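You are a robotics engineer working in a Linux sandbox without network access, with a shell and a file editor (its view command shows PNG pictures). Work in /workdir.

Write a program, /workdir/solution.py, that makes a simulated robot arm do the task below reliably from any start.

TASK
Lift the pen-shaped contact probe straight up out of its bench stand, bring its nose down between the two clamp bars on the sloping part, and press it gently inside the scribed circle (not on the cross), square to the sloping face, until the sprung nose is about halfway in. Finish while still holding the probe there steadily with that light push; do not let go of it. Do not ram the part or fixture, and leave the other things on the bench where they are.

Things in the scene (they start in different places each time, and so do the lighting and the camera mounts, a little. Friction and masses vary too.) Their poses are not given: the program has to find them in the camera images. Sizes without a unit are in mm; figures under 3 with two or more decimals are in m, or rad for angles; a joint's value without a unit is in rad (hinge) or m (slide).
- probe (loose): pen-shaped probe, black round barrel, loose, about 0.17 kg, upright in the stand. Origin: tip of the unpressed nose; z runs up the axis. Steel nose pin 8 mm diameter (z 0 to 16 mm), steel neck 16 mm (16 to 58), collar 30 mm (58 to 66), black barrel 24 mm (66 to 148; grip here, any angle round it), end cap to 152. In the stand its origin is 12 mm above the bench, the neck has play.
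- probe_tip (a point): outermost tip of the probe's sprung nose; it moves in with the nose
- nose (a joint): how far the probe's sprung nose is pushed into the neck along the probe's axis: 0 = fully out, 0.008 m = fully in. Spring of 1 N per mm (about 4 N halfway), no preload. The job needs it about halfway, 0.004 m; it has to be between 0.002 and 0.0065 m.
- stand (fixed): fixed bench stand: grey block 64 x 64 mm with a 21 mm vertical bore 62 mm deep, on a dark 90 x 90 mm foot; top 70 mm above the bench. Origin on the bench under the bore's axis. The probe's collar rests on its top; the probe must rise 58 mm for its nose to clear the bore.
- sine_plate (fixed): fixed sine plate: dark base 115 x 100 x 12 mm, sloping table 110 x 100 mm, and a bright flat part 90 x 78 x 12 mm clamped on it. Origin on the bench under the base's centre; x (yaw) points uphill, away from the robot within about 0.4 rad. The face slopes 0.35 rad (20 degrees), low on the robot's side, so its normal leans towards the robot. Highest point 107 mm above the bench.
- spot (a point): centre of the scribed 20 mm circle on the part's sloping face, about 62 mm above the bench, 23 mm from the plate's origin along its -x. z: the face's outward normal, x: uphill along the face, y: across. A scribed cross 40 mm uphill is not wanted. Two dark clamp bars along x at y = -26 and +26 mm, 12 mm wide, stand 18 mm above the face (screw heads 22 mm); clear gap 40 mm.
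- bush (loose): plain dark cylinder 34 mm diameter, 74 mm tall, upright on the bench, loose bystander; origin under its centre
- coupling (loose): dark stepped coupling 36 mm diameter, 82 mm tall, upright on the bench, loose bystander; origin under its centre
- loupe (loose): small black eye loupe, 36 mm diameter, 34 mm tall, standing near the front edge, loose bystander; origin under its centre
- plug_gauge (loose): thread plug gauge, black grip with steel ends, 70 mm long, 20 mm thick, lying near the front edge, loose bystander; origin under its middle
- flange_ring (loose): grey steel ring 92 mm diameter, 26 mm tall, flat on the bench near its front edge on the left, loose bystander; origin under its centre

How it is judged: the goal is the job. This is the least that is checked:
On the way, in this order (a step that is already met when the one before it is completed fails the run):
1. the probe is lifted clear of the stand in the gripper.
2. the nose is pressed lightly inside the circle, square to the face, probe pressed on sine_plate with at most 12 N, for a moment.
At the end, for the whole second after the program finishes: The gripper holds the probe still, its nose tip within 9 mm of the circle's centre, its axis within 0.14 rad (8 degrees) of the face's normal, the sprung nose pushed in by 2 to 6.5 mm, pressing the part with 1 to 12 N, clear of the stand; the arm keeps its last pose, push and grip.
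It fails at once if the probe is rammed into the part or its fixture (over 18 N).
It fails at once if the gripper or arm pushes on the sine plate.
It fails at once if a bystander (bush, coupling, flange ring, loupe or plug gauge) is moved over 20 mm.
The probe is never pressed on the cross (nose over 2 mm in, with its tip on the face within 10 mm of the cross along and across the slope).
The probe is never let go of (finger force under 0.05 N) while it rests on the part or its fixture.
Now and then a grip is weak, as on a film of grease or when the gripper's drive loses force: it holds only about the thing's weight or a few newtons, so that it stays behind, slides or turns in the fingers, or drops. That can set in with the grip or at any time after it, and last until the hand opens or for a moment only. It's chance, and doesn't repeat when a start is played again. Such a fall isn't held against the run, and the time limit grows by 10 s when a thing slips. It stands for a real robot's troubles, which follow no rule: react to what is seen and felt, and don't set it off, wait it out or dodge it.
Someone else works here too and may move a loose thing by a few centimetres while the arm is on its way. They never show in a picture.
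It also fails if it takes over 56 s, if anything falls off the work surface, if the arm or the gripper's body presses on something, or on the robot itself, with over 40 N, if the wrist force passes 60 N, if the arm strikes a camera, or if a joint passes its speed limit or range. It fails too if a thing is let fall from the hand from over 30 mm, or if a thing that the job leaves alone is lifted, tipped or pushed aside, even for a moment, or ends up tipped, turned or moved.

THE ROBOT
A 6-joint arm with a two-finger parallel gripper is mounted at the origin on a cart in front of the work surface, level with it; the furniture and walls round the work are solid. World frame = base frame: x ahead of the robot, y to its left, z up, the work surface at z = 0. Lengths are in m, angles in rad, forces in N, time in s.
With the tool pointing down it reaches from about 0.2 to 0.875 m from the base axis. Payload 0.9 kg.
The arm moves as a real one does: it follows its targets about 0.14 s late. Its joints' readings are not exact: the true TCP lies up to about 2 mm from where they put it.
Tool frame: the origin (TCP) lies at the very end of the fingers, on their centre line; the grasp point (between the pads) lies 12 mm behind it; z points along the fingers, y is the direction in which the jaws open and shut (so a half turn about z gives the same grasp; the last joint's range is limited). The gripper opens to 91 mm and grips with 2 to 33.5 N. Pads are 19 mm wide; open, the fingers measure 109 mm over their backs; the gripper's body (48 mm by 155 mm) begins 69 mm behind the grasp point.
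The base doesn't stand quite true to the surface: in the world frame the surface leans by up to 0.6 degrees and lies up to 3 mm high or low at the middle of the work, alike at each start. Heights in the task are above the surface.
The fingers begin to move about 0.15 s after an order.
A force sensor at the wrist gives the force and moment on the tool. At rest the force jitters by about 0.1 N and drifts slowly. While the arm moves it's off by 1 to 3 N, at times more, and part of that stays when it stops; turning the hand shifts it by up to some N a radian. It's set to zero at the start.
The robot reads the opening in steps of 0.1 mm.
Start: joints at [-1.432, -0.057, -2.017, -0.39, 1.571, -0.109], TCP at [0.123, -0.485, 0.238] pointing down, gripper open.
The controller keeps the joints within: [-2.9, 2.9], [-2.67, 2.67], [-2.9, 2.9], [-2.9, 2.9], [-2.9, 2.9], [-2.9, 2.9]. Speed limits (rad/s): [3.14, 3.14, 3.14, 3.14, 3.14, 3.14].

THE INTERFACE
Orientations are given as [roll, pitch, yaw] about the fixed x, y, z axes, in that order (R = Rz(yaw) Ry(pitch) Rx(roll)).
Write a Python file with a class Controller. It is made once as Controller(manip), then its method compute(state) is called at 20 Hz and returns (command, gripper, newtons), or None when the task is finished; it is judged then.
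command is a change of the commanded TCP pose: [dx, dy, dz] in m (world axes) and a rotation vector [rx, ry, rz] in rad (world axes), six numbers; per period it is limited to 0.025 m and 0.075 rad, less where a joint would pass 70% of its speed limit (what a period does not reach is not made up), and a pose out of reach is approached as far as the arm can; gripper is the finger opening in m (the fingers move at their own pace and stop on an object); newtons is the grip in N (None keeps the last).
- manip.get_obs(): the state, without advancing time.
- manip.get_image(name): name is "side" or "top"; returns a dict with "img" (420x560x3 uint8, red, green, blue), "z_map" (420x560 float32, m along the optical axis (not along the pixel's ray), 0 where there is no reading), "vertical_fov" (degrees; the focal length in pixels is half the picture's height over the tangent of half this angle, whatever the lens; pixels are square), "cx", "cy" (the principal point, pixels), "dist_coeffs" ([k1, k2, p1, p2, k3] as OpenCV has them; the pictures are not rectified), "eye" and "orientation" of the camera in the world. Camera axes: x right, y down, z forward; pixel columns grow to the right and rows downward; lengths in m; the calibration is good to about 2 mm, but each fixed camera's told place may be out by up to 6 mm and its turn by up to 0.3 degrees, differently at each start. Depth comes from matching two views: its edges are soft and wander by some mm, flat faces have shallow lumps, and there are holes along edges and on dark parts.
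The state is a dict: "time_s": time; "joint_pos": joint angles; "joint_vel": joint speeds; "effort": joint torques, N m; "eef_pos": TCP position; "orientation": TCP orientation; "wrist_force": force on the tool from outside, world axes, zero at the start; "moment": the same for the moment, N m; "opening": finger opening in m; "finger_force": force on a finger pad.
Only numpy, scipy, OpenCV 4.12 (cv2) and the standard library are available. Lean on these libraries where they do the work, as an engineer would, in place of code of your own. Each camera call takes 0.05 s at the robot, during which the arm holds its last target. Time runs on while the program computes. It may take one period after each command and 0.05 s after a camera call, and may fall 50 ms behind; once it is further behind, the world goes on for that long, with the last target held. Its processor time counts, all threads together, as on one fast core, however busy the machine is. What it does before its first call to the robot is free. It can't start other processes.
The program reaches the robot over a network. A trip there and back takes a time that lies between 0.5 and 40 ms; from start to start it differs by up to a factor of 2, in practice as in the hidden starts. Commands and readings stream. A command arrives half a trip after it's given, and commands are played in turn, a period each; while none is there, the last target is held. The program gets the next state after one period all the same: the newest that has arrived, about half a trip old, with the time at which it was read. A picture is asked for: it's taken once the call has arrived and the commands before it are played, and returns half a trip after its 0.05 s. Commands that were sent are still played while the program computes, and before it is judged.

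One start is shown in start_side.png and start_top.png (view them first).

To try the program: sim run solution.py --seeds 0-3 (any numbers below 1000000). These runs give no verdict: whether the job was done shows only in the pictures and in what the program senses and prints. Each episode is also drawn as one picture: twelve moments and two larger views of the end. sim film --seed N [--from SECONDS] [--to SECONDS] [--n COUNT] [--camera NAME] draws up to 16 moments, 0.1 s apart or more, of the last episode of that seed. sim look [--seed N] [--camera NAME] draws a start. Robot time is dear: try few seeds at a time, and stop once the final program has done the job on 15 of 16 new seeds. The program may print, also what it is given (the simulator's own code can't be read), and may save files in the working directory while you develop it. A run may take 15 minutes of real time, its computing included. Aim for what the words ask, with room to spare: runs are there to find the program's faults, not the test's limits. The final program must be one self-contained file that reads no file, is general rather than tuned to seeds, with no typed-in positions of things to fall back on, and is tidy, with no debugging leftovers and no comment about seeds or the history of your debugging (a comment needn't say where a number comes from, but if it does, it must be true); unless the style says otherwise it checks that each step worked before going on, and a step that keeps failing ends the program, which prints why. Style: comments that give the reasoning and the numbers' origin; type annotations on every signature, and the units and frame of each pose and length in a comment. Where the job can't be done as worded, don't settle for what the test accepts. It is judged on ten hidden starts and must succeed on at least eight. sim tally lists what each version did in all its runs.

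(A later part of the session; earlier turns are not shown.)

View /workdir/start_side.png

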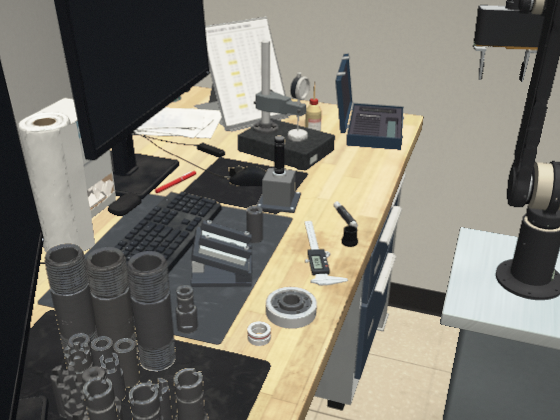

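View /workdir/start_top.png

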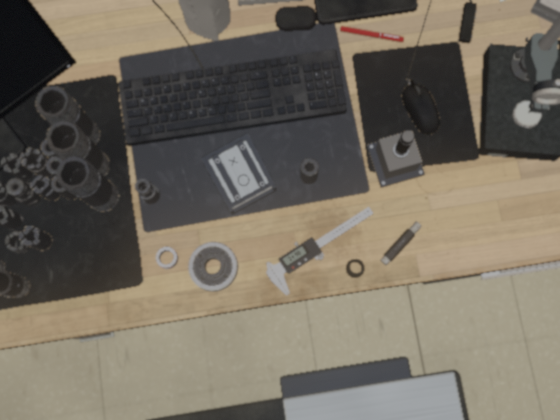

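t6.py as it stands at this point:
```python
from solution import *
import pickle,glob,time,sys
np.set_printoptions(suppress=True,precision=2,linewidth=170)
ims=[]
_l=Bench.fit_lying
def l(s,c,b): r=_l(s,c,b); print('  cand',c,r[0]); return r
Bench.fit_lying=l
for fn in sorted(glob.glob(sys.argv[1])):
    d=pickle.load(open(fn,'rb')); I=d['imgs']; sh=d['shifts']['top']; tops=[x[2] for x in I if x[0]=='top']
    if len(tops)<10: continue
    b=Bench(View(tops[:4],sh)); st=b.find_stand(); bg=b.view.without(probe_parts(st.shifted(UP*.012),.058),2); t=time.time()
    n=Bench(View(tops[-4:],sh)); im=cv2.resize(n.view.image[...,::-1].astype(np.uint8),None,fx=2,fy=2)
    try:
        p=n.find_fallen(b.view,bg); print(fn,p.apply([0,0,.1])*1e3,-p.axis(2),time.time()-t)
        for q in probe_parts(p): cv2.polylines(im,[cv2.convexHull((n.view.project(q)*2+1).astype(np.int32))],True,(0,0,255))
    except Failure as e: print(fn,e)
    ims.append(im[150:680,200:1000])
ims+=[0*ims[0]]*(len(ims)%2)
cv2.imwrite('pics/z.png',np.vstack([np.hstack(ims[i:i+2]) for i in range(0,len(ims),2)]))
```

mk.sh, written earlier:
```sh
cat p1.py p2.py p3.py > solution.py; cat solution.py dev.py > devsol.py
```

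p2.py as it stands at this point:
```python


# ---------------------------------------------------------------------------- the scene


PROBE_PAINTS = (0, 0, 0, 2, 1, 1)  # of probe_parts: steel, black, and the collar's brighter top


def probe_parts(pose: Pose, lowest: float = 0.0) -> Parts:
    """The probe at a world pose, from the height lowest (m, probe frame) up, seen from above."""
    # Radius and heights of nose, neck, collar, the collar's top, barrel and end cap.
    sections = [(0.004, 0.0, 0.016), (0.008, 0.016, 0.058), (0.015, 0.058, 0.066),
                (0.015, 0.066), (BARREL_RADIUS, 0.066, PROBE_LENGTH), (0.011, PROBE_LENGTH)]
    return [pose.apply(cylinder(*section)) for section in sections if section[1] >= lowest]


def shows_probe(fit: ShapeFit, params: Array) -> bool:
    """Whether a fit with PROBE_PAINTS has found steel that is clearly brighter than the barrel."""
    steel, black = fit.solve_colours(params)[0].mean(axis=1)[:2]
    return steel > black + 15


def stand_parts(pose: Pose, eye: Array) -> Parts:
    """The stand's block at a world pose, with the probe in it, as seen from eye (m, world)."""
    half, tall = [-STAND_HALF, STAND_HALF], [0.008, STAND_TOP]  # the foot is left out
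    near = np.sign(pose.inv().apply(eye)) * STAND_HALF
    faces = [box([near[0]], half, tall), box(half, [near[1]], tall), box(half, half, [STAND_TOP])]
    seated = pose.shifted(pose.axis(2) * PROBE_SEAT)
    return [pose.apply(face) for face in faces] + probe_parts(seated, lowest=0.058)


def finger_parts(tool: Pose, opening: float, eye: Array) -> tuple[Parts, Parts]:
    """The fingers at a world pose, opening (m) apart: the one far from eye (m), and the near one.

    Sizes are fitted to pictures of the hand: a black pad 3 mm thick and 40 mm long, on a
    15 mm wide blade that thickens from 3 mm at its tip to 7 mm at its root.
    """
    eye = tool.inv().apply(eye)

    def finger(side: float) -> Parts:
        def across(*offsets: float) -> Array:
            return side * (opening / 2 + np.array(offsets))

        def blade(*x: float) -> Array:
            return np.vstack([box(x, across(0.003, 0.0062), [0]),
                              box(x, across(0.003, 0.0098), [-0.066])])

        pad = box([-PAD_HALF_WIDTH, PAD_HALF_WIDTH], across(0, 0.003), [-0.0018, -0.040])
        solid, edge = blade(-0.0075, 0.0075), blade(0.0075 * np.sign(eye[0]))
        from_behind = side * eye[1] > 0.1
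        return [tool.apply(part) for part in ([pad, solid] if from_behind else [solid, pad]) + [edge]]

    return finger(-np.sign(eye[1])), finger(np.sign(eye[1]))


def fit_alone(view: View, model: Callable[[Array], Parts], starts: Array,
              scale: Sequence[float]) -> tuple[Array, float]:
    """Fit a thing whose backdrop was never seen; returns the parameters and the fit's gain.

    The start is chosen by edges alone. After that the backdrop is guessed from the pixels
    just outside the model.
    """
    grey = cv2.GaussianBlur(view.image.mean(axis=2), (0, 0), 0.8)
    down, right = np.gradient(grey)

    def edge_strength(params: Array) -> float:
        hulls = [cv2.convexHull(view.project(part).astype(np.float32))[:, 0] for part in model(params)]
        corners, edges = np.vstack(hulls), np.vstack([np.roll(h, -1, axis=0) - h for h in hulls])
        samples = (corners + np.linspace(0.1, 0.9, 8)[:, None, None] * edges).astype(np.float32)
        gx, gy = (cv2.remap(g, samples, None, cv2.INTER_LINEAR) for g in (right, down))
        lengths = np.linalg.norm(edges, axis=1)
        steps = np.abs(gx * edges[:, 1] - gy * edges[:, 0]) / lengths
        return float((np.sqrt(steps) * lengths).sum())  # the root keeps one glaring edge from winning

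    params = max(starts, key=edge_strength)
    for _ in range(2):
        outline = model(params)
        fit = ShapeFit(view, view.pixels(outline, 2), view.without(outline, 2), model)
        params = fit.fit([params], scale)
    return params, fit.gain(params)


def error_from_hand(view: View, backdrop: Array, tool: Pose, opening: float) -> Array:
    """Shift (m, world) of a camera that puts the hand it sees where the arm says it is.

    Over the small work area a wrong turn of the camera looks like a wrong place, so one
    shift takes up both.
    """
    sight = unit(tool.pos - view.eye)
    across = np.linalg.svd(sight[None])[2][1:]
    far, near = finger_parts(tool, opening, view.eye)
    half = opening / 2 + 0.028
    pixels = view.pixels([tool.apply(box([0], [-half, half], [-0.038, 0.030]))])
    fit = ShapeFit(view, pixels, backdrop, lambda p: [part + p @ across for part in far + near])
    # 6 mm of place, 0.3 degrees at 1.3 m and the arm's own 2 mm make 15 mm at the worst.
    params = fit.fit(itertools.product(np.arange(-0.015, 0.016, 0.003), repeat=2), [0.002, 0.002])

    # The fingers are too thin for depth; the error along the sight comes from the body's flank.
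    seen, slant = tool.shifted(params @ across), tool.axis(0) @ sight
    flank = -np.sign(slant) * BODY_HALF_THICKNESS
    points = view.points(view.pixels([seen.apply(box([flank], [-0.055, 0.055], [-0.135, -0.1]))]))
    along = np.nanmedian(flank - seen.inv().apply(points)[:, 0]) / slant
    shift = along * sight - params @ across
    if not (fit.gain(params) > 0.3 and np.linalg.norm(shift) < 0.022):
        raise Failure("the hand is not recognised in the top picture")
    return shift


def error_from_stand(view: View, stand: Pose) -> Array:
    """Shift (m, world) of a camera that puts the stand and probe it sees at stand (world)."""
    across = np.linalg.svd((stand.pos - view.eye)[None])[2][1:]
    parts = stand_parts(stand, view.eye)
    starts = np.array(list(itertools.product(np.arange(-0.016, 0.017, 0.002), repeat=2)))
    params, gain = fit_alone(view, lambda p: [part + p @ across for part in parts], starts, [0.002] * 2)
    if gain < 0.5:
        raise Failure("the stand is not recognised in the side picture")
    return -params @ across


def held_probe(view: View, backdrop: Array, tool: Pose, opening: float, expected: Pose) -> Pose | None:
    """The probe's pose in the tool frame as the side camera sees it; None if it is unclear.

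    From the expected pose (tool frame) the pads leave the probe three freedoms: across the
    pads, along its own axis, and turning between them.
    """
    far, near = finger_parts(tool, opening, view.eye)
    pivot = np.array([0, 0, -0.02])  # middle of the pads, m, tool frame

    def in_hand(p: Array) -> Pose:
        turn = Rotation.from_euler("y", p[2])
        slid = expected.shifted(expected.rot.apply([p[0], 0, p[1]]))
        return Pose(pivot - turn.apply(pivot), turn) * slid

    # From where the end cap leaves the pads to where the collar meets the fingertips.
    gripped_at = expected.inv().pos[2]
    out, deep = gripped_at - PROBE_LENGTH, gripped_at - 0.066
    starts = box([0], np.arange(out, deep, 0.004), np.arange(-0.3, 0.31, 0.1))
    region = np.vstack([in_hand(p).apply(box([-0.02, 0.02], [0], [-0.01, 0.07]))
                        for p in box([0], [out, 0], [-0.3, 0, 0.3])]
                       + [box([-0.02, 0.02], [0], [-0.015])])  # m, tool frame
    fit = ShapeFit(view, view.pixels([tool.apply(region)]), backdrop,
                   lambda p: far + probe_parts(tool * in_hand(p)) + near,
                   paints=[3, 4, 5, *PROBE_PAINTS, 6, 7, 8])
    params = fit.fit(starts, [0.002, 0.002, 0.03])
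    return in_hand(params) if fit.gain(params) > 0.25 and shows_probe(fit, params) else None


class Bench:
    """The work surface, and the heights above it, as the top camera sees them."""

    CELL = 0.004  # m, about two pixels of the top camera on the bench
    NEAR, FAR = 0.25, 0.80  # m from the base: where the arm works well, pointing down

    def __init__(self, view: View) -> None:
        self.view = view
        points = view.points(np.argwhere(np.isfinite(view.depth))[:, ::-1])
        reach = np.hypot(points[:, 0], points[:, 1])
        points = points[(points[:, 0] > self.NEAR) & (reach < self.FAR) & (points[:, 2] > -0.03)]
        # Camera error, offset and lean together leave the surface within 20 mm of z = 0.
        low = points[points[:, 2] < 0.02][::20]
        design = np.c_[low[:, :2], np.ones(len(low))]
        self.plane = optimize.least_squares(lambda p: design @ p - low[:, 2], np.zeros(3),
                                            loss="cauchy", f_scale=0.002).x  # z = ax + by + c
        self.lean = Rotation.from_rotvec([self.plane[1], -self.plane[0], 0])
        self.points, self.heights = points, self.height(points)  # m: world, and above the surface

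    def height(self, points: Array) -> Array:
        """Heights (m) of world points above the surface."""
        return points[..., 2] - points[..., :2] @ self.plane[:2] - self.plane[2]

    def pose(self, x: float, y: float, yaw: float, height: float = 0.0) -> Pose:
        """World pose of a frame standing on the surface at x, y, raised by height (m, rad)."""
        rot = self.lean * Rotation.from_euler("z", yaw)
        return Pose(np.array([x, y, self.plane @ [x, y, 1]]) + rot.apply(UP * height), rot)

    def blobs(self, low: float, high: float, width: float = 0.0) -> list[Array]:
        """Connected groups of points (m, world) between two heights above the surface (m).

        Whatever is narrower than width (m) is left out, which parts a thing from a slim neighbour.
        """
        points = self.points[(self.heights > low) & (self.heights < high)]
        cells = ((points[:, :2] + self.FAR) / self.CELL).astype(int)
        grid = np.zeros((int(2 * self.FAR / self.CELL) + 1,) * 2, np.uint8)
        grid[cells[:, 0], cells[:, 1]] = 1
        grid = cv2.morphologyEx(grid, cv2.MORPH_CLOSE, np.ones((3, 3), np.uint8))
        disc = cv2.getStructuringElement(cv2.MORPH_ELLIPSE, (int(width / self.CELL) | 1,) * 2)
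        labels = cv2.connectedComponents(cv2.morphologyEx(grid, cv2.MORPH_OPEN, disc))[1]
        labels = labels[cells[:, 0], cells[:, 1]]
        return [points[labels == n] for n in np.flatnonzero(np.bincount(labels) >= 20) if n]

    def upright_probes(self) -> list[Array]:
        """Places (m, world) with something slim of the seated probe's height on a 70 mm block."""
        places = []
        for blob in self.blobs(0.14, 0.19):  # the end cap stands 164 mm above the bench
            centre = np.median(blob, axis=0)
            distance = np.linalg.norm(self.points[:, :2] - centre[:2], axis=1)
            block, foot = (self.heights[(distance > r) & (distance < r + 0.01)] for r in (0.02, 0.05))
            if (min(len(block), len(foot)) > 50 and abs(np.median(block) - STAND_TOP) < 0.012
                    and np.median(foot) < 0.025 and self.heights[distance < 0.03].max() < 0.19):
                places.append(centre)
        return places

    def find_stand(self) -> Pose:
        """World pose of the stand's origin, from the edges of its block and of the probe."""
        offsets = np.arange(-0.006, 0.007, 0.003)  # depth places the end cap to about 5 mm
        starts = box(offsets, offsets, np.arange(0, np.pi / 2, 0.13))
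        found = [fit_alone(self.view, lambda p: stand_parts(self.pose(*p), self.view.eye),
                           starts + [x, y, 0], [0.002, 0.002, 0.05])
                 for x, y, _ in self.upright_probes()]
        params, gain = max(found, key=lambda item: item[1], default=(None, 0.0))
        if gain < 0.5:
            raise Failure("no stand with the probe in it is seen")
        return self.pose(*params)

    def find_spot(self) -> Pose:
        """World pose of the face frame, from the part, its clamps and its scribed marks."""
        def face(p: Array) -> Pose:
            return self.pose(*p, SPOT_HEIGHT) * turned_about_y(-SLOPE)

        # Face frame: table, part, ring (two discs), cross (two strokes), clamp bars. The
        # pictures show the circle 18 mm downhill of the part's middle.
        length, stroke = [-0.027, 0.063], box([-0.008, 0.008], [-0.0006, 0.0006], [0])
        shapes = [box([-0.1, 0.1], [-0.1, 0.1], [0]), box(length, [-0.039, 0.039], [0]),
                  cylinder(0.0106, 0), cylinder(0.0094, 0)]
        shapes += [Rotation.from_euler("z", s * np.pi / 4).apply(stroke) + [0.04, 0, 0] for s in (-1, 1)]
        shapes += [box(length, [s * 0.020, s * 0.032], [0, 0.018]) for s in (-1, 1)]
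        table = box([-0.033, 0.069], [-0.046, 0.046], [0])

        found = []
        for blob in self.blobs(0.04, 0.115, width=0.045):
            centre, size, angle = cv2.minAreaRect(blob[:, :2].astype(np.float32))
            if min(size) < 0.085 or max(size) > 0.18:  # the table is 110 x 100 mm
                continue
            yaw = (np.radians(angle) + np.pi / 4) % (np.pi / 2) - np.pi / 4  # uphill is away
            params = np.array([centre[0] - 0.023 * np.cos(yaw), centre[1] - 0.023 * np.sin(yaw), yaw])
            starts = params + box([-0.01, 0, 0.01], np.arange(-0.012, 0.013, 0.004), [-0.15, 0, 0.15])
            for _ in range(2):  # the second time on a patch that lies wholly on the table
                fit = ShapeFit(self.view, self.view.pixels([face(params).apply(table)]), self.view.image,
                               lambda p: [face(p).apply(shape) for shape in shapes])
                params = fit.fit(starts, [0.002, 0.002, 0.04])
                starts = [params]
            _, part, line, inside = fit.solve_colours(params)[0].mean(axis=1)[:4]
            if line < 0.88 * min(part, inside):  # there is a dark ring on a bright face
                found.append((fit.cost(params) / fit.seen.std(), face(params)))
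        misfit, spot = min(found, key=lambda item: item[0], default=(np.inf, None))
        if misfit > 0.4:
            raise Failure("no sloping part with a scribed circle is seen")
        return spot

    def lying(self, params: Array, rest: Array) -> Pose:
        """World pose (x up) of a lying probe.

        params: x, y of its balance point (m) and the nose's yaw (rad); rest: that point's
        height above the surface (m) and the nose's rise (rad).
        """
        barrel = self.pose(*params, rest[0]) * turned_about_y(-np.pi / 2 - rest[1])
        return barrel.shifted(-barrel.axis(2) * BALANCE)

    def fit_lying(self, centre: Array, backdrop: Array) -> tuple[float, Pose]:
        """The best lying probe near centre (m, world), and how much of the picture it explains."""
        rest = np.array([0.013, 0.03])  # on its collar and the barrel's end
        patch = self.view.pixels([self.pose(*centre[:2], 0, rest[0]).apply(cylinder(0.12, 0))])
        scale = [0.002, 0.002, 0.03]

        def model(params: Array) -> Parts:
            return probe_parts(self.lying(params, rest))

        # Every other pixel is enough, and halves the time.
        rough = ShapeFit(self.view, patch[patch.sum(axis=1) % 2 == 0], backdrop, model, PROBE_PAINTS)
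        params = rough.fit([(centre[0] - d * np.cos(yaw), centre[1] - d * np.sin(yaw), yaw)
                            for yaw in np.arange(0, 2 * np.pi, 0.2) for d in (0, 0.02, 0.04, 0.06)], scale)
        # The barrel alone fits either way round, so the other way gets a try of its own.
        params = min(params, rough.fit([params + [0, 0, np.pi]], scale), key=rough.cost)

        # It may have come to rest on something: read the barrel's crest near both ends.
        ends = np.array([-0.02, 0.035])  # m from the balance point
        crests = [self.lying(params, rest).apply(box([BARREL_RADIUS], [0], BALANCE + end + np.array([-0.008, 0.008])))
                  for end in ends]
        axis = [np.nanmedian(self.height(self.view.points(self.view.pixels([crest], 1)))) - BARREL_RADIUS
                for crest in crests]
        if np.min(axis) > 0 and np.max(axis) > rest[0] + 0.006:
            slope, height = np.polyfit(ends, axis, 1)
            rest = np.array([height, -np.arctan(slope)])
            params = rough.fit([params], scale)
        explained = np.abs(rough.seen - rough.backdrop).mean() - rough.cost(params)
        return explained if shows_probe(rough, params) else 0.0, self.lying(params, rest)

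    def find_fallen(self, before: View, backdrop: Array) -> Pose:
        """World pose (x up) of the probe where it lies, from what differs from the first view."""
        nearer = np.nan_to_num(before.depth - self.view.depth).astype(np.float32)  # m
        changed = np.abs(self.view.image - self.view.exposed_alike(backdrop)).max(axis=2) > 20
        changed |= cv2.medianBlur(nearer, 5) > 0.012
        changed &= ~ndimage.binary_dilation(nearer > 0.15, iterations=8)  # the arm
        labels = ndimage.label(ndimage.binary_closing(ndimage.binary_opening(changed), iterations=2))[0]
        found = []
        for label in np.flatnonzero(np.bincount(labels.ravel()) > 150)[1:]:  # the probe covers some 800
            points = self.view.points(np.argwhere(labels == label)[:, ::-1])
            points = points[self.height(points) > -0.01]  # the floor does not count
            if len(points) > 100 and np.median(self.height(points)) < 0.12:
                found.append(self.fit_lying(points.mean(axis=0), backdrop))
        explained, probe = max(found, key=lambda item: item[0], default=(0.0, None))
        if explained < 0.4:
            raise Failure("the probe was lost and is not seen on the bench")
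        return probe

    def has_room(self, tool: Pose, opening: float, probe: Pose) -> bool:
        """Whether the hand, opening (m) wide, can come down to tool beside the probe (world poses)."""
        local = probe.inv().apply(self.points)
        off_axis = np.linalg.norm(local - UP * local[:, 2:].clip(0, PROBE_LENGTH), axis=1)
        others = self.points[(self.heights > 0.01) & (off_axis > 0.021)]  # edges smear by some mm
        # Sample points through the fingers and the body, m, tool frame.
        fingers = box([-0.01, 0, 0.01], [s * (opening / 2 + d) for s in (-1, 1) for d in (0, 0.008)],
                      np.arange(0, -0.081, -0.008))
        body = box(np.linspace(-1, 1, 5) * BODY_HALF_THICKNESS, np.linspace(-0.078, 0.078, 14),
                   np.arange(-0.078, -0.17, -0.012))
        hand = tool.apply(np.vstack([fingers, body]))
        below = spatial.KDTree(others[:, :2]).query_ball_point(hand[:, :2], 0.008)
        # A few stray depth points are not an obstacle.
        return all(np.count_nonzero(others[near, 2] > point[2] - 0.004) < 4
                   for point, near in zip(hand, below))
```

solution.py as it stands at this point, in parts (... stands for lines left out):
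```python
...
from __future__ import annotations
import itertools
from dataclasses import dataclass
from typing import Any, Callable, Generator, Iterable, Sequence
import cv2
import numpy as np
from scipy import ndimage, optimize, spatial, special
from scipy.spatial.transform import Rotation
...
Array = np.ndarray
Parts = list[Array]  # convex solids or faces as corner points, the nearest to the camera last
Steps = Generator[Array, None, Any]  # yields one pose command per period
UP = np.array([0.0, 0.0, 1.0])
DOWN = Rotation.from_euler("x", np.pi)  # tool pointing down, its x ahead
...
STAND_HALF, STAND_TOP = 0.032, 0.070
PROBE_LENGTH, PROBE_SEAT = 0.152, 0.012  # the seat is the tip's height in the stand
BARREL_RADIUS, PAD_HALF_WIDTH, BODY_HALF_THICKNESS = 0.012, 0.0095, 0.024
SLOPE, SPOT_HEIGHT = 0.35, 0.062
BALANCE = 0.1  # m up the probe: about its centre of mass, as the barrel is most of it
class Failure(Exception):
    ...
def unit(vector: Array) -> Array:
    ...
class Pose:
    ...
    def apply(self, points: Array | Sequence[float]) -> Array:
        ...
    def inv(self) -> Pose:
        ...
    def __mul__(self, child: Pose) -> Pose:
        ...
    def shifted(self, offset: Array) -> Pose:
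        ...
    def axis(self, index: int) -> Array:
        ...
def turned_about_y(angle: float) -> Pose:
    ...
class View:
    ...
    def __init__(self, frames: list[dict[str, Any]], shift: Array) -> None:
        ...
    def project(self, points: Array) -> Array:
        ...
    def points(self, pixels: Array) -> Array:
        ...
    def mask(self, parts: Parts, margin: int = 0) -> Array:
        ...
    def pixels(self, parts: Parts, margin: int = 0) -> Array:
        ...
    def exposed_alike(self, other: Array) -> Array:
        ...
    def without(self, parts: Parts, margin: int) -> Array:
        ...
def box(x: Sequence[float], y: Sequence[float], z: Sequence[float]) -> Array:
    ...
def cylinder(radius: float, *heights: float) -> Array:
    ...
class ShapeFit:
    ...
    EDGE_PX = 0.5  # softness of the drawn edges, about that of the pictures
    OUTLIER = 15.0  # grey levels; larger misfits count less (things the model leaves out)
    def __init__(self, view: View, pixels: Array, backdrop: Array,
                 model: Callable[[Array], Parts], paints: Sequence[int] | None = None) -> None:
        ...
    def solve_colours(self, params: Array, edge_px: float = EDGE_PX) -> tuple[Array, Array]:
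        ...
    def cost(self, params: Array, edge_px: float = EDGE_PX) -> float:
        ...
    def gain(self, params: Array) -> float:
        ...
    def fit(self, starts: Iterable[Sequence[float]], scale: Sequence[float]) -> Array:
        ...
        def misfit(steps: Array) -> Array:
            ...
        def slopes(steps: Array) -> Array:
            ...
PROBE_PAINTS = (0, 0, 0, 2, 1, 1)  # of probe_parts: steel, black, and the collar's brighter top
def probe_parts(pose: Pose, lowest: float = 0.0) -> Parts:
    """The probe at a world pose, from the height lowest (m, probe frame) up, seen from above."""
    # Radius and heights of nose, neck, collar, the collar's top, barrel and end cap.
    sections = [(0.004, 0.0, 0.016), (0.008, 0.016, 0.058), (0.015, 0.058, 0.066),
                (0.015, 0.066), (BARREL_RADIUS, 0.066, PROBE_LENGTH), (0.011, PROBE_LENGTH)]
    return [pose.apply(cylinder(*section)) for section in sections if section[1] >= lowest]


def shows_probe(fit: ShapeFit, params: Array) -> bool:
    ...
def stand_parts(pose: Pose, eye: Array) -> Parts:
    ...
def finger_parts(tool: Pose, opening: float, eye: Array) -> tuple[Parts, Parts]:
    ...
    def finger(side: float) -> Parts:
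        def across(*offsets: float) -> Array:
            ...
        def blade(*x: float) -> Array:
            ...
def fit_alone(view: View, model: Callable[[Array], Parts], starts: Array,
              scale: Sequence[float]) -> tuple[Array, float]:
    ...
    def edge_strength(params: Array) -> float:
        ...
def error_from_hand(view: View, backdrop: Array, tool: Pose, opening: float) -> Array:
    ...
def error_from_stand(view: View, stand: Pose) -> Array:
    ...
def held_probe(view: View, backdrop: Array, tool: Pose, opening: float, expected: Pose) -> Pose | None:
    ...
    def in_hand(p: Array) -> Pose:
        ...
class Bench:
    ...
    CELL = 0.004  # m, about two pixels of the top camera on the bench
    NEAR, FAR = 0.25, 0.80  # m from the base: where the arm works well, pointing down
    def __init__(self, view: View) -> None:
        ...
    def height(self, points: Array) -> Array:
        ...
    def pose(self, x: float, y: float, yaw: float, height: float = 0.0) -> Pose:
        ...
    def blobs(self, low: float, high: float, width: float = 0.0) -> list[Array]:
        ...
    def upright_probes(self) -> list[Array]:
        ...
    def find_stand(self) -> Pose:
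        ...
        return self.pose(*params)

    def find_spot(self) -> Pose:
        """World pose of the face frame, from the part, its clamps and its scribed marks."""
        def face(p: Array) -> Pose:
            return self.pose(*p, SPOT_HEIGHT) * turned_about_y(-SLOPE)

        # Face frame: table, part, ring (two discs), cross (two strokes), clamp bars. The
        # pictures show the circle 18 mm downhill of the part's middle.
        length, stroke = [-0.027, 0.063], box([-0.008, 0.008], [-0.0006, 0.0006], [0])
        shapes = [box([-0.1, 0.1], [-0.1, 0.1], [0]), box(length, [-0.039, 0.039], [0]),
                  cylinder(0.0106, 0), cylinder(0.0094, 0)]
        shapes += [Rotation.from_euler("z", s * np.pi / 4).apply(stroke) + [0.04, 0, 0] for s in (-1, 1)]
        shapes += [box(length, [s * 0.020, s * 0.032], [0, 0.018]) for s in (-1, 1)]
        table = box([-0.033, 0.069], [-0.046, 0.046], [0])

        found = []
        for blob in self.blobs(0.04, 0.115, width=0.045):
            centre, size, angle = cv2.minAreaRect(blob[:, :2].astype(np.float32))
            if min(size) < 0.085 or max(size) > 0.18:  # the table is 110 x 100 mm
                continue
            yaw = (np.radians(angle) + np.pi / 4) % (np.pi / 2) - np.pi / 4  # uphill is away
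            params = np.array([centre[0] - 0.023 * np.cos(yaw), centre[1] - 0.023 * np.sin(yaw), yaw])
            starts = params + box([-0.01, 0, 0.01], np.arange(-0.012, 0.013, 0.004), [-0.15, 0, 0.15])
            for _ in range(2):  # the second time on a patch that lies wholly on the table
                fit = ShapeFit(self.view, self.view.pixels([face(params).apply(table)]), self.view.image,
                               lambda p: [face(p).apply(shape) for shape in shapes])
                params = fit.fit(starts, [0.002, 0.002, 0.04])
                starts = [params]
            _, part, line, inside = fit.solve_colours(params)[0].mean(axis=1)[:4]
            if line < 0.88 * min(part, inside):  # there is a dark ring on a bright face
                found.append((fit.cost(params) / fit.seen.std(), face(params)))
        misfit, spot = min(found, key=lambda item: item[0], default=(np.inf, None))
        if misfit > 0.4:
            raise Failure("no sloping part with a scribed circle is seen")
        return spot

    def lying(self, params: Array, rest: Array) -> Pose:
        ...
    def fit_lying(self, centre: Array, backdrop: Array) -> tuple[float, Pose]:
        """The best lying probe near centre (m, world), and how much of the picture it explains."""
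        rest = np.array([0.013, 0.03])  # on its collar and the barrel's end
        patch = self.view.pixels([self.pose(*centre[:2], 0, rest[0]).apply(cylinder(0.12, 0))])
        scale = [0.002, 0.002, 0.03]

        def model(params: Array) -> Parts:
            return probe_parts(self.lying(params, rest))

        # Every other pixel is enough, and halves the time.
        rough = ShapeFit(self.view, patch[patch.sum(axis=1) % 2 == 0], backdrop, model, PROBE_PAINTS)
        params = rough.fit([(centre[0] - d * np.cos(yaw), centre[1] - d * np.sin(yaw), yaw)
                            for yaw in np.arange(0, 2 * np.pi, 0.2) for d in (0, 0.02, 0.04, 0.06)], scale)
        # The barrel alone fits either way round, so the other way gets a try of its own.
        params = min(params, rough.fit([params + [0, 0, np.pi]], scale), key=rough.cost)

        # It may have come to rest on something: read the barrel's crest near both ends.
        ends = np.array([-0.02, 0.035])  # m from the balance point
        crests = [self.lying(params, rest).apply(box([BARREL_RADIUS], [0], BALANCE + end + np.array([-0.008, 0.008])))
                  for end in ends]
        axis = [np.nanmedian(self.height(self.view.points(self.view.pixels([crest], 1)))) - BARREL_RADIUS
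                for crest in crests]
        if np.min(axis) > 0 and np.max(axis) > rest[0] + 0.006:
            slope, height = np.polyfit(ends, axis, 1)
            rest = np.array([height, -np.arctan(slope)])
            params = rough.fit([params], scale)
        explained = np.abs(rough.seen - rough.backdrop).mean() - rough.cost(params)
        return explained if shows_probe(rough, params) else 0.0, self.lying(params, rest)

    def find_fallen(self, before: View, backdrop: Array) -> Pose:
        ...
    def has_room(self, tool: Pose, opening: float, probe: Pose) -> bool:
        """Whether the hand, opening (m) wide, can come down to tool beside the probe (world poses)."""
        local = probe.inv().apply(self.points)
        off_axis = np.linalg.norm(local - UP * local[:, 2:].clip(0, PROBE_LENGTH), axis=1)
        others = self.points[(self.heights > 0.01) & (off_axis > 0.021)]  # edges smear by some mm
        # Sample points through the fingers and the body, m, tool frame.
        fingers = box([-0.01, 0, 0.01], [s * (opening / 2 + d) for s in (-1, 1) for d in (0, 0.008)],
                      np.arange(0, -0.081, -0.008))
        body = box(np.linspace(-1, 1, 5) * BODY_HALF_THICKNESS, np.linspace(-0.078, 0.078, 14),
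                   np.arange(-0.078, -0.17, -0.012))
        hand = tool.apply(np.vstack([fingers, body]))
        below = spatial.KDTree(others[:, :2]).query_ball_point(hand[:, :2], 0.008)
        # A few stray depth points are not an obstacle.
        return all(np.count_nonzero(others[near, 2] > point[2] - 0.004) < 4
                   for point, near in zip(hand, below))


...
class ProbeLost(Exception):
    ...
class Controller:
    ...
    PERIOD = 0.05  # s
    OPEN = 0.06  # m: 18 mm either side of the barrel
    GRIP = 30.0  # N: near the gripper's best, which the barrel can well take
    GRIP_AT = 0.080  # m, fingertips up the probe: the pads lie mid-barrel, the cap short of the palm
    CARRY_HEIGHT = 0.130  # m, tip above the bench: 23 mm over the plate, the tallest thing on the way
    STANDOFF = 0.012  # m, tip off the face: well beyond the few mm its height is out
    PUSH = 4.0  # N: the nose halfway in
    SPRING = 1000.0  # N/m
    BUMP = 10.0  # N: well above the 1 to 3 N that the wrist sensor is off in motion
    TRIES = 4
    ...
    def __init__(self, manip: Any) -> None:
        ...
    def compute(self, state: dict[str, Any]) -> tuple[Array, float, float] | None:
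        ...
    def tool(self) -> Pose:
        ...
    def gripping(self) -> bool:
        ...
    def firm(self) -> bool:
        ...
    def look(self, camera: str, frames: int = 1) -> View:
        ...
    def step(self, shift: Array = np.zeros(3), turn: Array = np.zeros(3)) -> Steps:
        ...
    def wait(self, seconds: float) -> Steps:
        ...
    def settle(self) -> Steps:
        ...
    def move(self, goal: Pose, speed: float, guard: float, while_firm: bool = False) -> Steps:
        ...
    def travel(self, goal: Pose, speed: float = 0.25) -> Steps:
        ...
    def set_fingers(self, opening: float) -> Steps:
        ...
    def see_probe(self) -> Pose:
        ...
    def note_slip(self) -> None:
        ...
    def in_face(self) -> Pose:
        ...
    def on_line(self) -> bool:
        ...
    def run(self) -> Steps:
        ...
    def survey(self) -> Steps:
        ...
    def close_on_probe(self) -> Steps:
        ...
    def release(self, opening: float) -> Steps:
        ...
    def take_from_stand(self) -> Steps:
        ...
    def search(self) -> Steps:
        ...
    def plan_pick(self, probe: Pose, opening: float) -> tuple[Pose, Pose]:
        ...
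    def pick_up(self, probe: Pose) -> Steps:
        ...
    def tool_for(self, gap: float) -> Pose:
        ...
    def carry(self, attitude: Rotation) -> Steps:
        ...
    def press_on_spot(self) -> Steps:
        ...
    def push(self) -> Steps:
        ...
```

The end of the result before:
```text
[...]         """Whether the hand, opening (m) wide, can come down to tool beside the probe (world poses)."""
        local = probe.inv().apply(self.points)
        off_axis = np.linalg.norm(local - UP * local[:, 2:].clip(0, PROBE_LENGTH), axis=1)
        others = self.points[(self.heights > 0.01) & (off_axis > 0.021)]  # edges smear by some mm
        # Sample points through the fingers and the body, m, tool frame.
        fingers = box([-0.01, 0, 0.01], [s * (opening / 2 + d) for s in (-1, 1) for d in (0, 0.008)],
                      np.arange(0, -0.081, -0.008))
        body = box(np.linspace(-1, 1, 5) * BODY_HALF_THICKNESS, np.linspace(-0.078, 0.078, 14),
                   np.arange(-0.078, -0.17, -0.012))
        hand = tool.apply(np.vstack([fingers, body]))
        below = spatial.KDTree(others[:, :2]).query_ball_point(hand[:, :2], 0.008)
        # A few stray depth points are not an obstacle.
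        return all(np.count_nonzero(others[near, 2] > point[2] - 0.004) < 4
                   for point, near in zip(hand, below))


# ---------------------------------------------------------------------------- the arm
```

```bash
cd /workdir; python3 - <<'E'
s=open('p1.py').read()
a=s.index("Plan:"); b=s.index("Units are")
s=s[:a]+'''Plan: find the stand and the circle with the top camera; show it the hand to remove the error
in its told pose; grip the barrel and lift; carry the probe upright to just above the circle;
tilt it square and set the push with the wrist sensor. At each stop the side camera checks how
the probe lies in the fingers. A weak grip is renewed and a fallen probe is picked up again.

'''+s[b:]
open('p1.py','w').write(s)
s=open('p2.py').read()
s=s.replace('''        crests = [self.lying(params, rest).apply(box([BARREL_RADIUS], [0], BALANCE + end + np.array([-0.008, 0.008])))
                  for end in ends]
''','''        strip = box([BARREL_RADIUS], [0], [BALANCE - 0.008, BALANCE + 0.008])  # m, probe frame
        crests = [self.lying(params, rest).apply(strip + UP * end) for end in ends]
''').replace("# on its collar and the barrel's end","# m, rad: flat, on its collar and the barrel's end").replace("rough","fit")
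s=s.replace("th"+"fit","through").replace("Sample points through","Sample points through")
s=s.replace("# Radius and heights of nose","# Radius and heights (m) of nose").replace("# Face frame: table,","# Face frame, m: table,")
open('p2.py','w').write(s)
E
sh mk.sh; grep -n "through\|thfit" solution.py; python3 t6.py 'runs/17736*' ; cp devsol.py rev.py; cat >> rev.py <<'E'
_D=Controller
class Controller(_D):
    first=True
    def carry(s,att):
        if s.first:
            s.first=False; P=Pose(np.array([.385,.115,.13]),Rotation.from_euler('z',-.55)*Rotation.from_euler('y',.45))
            yield from s.travel(P*s.held.inv()); yield from s.travel(P.shifted(-UP*.112)*s.held.inv(),.15); s.opening=.06; yield from s.wait(2)
        yield from super().carry(att)
E
sim run rev.py --seeds 36
```

```text
520:        # Sample points through the fingers and the body, m, tool frame.
653:        """A move (world pose, m/s) through what should be free space."""
  cand [ 0.62 -0.15  0.05] 0.5809125
  cand [0.47 0.09 0.02] 2.380277
runs/17736_2497_92.pkl [495.86  92.53  15.96] [-0.99 -0.12  0.02] 0.758866548538208
seed 36: ran (44.38 s, 2.24 s of it while the program computed)
  peaks (forces smoothed over 0.04 s; joint_speed as a share of its limit): {'wrist_N': 2.51, 'joint_speed': 0.53}
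  printed:
     t=4.5 cal [1.3  4.36 3.43] [ 0.76  0.61 -0.64] [0.78]
     t=11.7 see [ 0.66  1.01 -0.65] tip -0.5 gain 0.46 open 23.4 ff 30.0 [ 0.16  0.28 -2.19]
    The probe is not in the hand; looking for it.
     t=19.9 fallen [462.45  50.18  15.77] [-0.41  0.91  0.02]
     t=33.8 see [0.67 3.34 1.22] tip 2.8 gain 0.65 open 23.3 ff 30.0 [ 0.07  0.35 -2.31]
     t=37.4 see [0.32 3.58 1.41] tip 2.8 gain 0.61 open 23.3 ff 30.0 [-0.1   0.64 -2.05]
     t=38.1 see [0.25 3.62 1.46] tip 2.8 gain 0.60 open 23.3 ff 30.0 [-0.07  0.4  -2.  ]
     t=42.0 see [0.82 3.29 0.59] tip 1.8 gain 0.65 open 23.3 ff 30.0 [-1.52  0.2   1.61]
    Holding the nose on the circle with 4.2 N.
     id 17788_2545_32 min ff 0.0
     end tip in face [-0.3   0.97 -6.39] F [-0.77  0.01  2.46] spot [513.74 194.66  64.2 ] bench z 3.222404362535301
seed 36 drawn, picture: /workdir/pics/film_42_36.png
1 run
```

```bash
cd /workdir; sed -i 's/if explained < 0.4:/if explained < 1.0:  # grey levels over the patch; a real probe gives 2 to 6/' p2.py; sh mk.sh; tail -9 rev.py > tl; sed 's/np.cos(2.3)/np.cos(1.3)/' devsol.py > rev.py; sed -n '/^_D=/,$p' tl >> rev.py; grep -c "^_D=" rev.py; sim run rev.py --seeds 36
```

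```text
1
seed 36: ran (43.07 s, 2.48 s of it while the program computed)
  peaks (forces smoothed over 0.04 s; joint_speed as a share of its limit): {'wrist_N': 2.6, 'joint_speed': 0.54}
  printed:
     t=4.6 cal [1.07 4.39 4.17] [ 0.65  0.26 -0.09] [0.78]
     t=11.7 see [ 0.96  0.85 -0.89] tip -0.6 gain 0.45 open 23.4 ff 30.0 [ 0.45  0.28 -2.03]
    The probe is not in the hand; looking for it.
     t=20.0 fallen [489.29  65.35  16.55] [-0.67  0.74  0.02]
     t=32.7 see [ 6.82  2.49 -0.27] tip 6.4 gain 0.56 open 22.3 ff 30.0 [ 0.73  0.01 -1.3 ]
    The probe has slipped: its tip by 7 mm.
     t=36.5 see [ 0.25  0.39 -0.39] tip -0.4 gain 0.49 open 22.3 ff 30.0 [ 0.32  0.64 -1.68]
     t=37.3 see [ 0.24  0.4  -0.39] tip -0.4 gain 0.49 open 22.3 ff 30.0 [ 0.31  0.46 -1.49]
     t=40.7 see [ 0.33  0.58 -0.77] tip -1.0 gain 0.54 open 22.3 ff 30.0 [-0.95  0.17  2.12]
    Holding the nose on the circle with 4.2 N.
     id 17845_2586_39 min ff 0.0
     end tip in face [-0.21  0.95 -3.07] F [-0.14  0.02  2.81] spot [513.5  194.7   64.94] bench z 4.040676449485069
seed 36 drawn, picture: /workdir/pics/film_43_36.png
1 run
```

View /workdir/pics/film_43_36.png

```bash
cd /workdir; awk 'length>110' solution.py; sim run solution.py --seeds 100-115 | grep -v -e drawn -e printed: | sed 's/(forces smoothed.*limit)//'
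```

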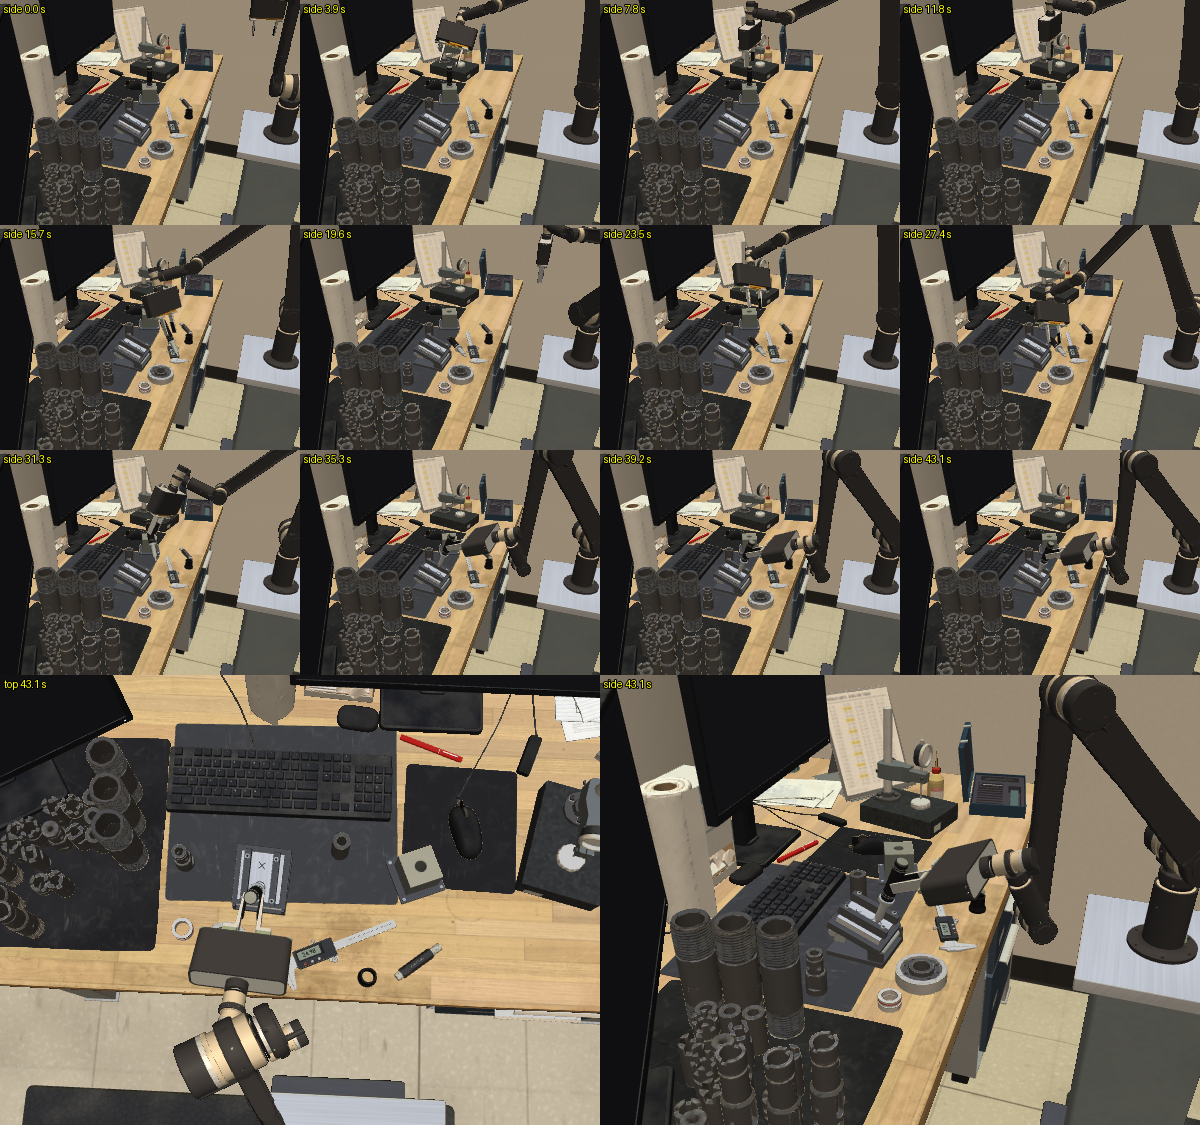

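```text
seed 100: ran (25.51 s, 1.49 s of it while the program computed)
  peaks : {'wrist_N': 2.76, 'joint_speed': 0.28}
    Holding the nose on the circle with 4.0 N.
seed 101: ran (25.38 s, 1.67 s of it while the program computed)
  peaks : {'wrist_N': 2.28, 'joint_speed': 0.28}
    Holding the nose on the circle with 3.8 N.
seed 102: ran (25.49 s, 1.47 s of it while the program computed)
  peaks : {'wrist_N': 2.54, 'joint_speed': 0.29}
    Holding the nose on the circle with 3.8 N.
seed 103: ran (25.49 s, 1.52 s of it while the program computed)
  peaks : {'wrist_N': 2.6, 'joint_speed': 0.28}
    Holding the nose on the circle with 3.8 N.
seed 104: ran (25.62 s, 1.56 s of it while the program computed)
  peaks : {'wrist_N': 2.26, 'joint_speed': 0.28}
    Holding the nose on the circle with 3.9 N.
seed 105: ran (26.32 s, 1.65 s of it while the program computed)
  peaks : {'wrist_N': 2.45, 'joint_speed': 0.28}
    Holding the nose on the circle with 3.9 N.
seed 106: ran (24.64 s, 1.52 s of it while the program computed)
  peaks : {'wrist_N': 2.39, 'joint_speed': 0.28}
    Holding the nose on the circle with 3.7 N.
seed 107: ran (25.79 s, 1.62 s of it while the program computed)
  peaks : {'wrist_N': 2.73, 'joint_speed': 0.28}
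    Holding the nose on the circle with 3.8 N.
seed 108: ran (25.72 s, 1.61 s of it while the program computed)
  peaks : {'wrist_N': 2.39, 'joint_speed': 0.28}
    Holding the nose on the circle with 3.9 N.
seed 109: ran (25.61 s, 1.53 s of it while the program computed)
  peaks : {'wrist_N': 2.28, 'joint_speed': 0.29}
    Holding the nose on the circle with 3.5 N.
seed 110: ran (29.78 s, 1.57 s of it while the program computed)
  peaks : {'wrist_N': 2.48, 'joint_speed': 0.29}
    The grip is weak; gripping again.
    The grip is weak; gripping again.
    The probe has slipped: its tip by 5 mm.
    Holding the nose on the circle with 3.8 N.
seed 111: ran (25.62 s, 1.64 s of it while the program computed)
  peaks : {'wrist_N': 2.49, 'joint_speed': 0.29}
    Holding the nose on the circle with 3.8 N.
seed 112: ran (25.52 s, 1.5 s of it while the program computed)
  peaks : {'wrist_N': 2.81, 'joint_speed': 0.29}
    Holding the nose on the circle with 4.2 N.
seed 113: ran (25.22 s, 1.55 s of it while the program computed)
  peaks : {'wrist_N': 2.48, 'joint_speed': 0.29}
    Holding the nose on the circle with 3.7 N.
seed 114: ran (25.52 s, 1.59 s of it while the program computed)
  peaks : {'wrist_N': 2.69, 'joint_speed': 0.28}
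    Holding the nose on the circle with 3.8 N.
seed 115: ran (26.12 s, 1.7 s of it while the program computed)
  peaks : {'wrist_N': 2.39, 'joint_speed': 0.28}
    Holding the nose on the circle with 3.8 N.
16 run
```

```bash
cd /workdir; python3 -c "
import cv2,numpy as np,glob
I=[cv2.imread(glob.glob(f'pics/film_*_{s}.png')[-1]) for s in range(100,116)]
t=[cv2.convertScaleAbs(cv2.resize(i[790:1040,760:1010],None,fx=1.9,fy=1.9,interpolation=cv2.INTER_CUBIC),alpha=1.3) for i in I]
cv2.imwrite('pics/z.png',np.vstack([np.hstack(t[k:k+4]) for k in range(0,16,4)]))"; sim tally | tail -8; mkdir -p dev; mv p[123p].py t?.py v*.py dev.py devsol.py dv.py fg.py lg.py sv.py rev.py touch.py cap.py ex1.py mk.sh tl hack.txt data d2 old runs dev/; rm -rf __pycache__; ls; grep -n -i -E "seed|debug|open\(" solution.py
```

View /workdir/pics/z.png

```text
version 6, devsol.py: 4 runs, on seeds 20-23; peak wrist force 3 N, highest fall 491 mm, largest shift of a thing to be left alone 112 mm
version 7, devsol.py: 5 runs, on seeds 30-34; peak wrist force 3 N, highest fall 695 mm, largest shift of a thing to be left alone 0 mm
version 8, devsol.py: 4 runs, on seeds 34-37; peak wrist force 4 N, highest fall 111 mm, largest shift of a thing to be left alone 27 mm
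version 9, touch.py: 6 runs, on seeds 40-45; peak wrist force 3 N, highest fall 0 mm, largest shift of a thing to be left alone 0 mm
version 10, rev.py: 1 runs, on seeds 46; peak wrist force 3 N, highest fall 4 mm, largest shift of a thing to be left alone 0 mm
version 11, rev.py: 1 runs, on seeds 36; peak wrist force 2 N, highest fall 24 mm, largest shift of a thing to be left alone 0 mm
version 12, rev.py: 1 runs, on seeds 36; peak wrist force 3 N, highest fall 27 mm, largest shift of a thing to be left alone 0 mm
version 13, solution.py as it stands: 16 runs, on seeds 100-115; peak wrist force 3 N, highest fall 0 mm, largest shift of a thing to be left alone 0 mm
dev
pics
solution.py
start_side.png
start_top.png
```

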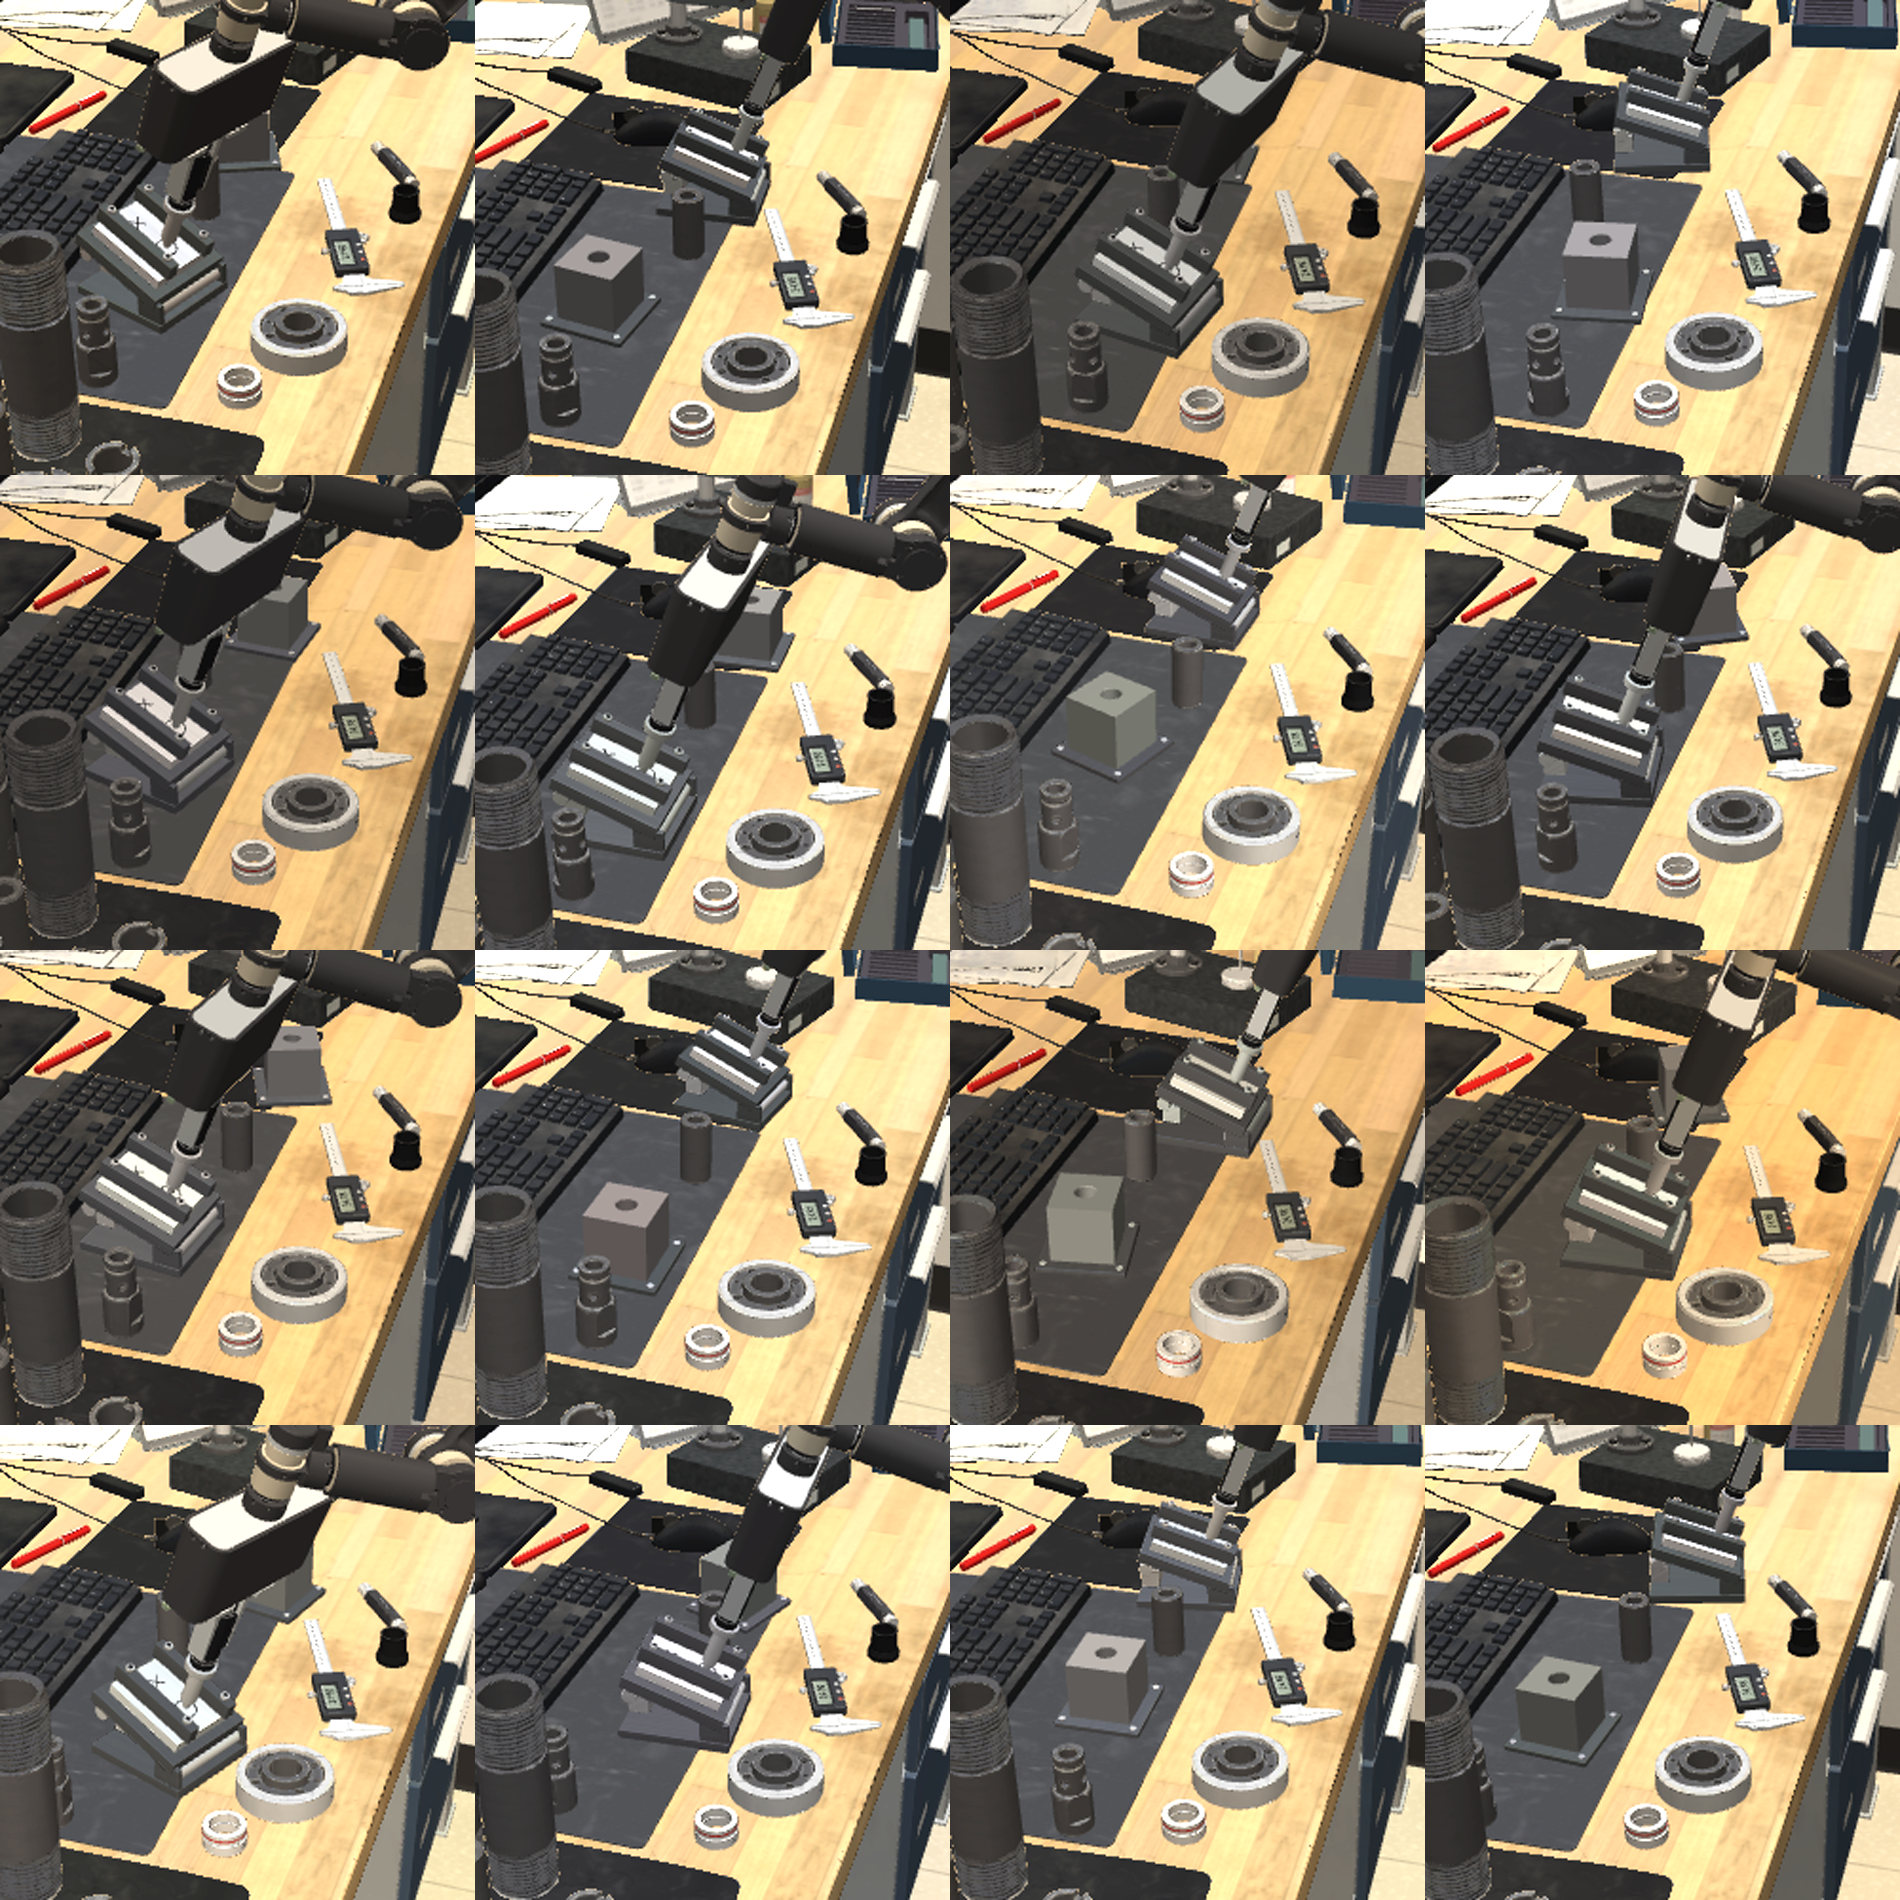

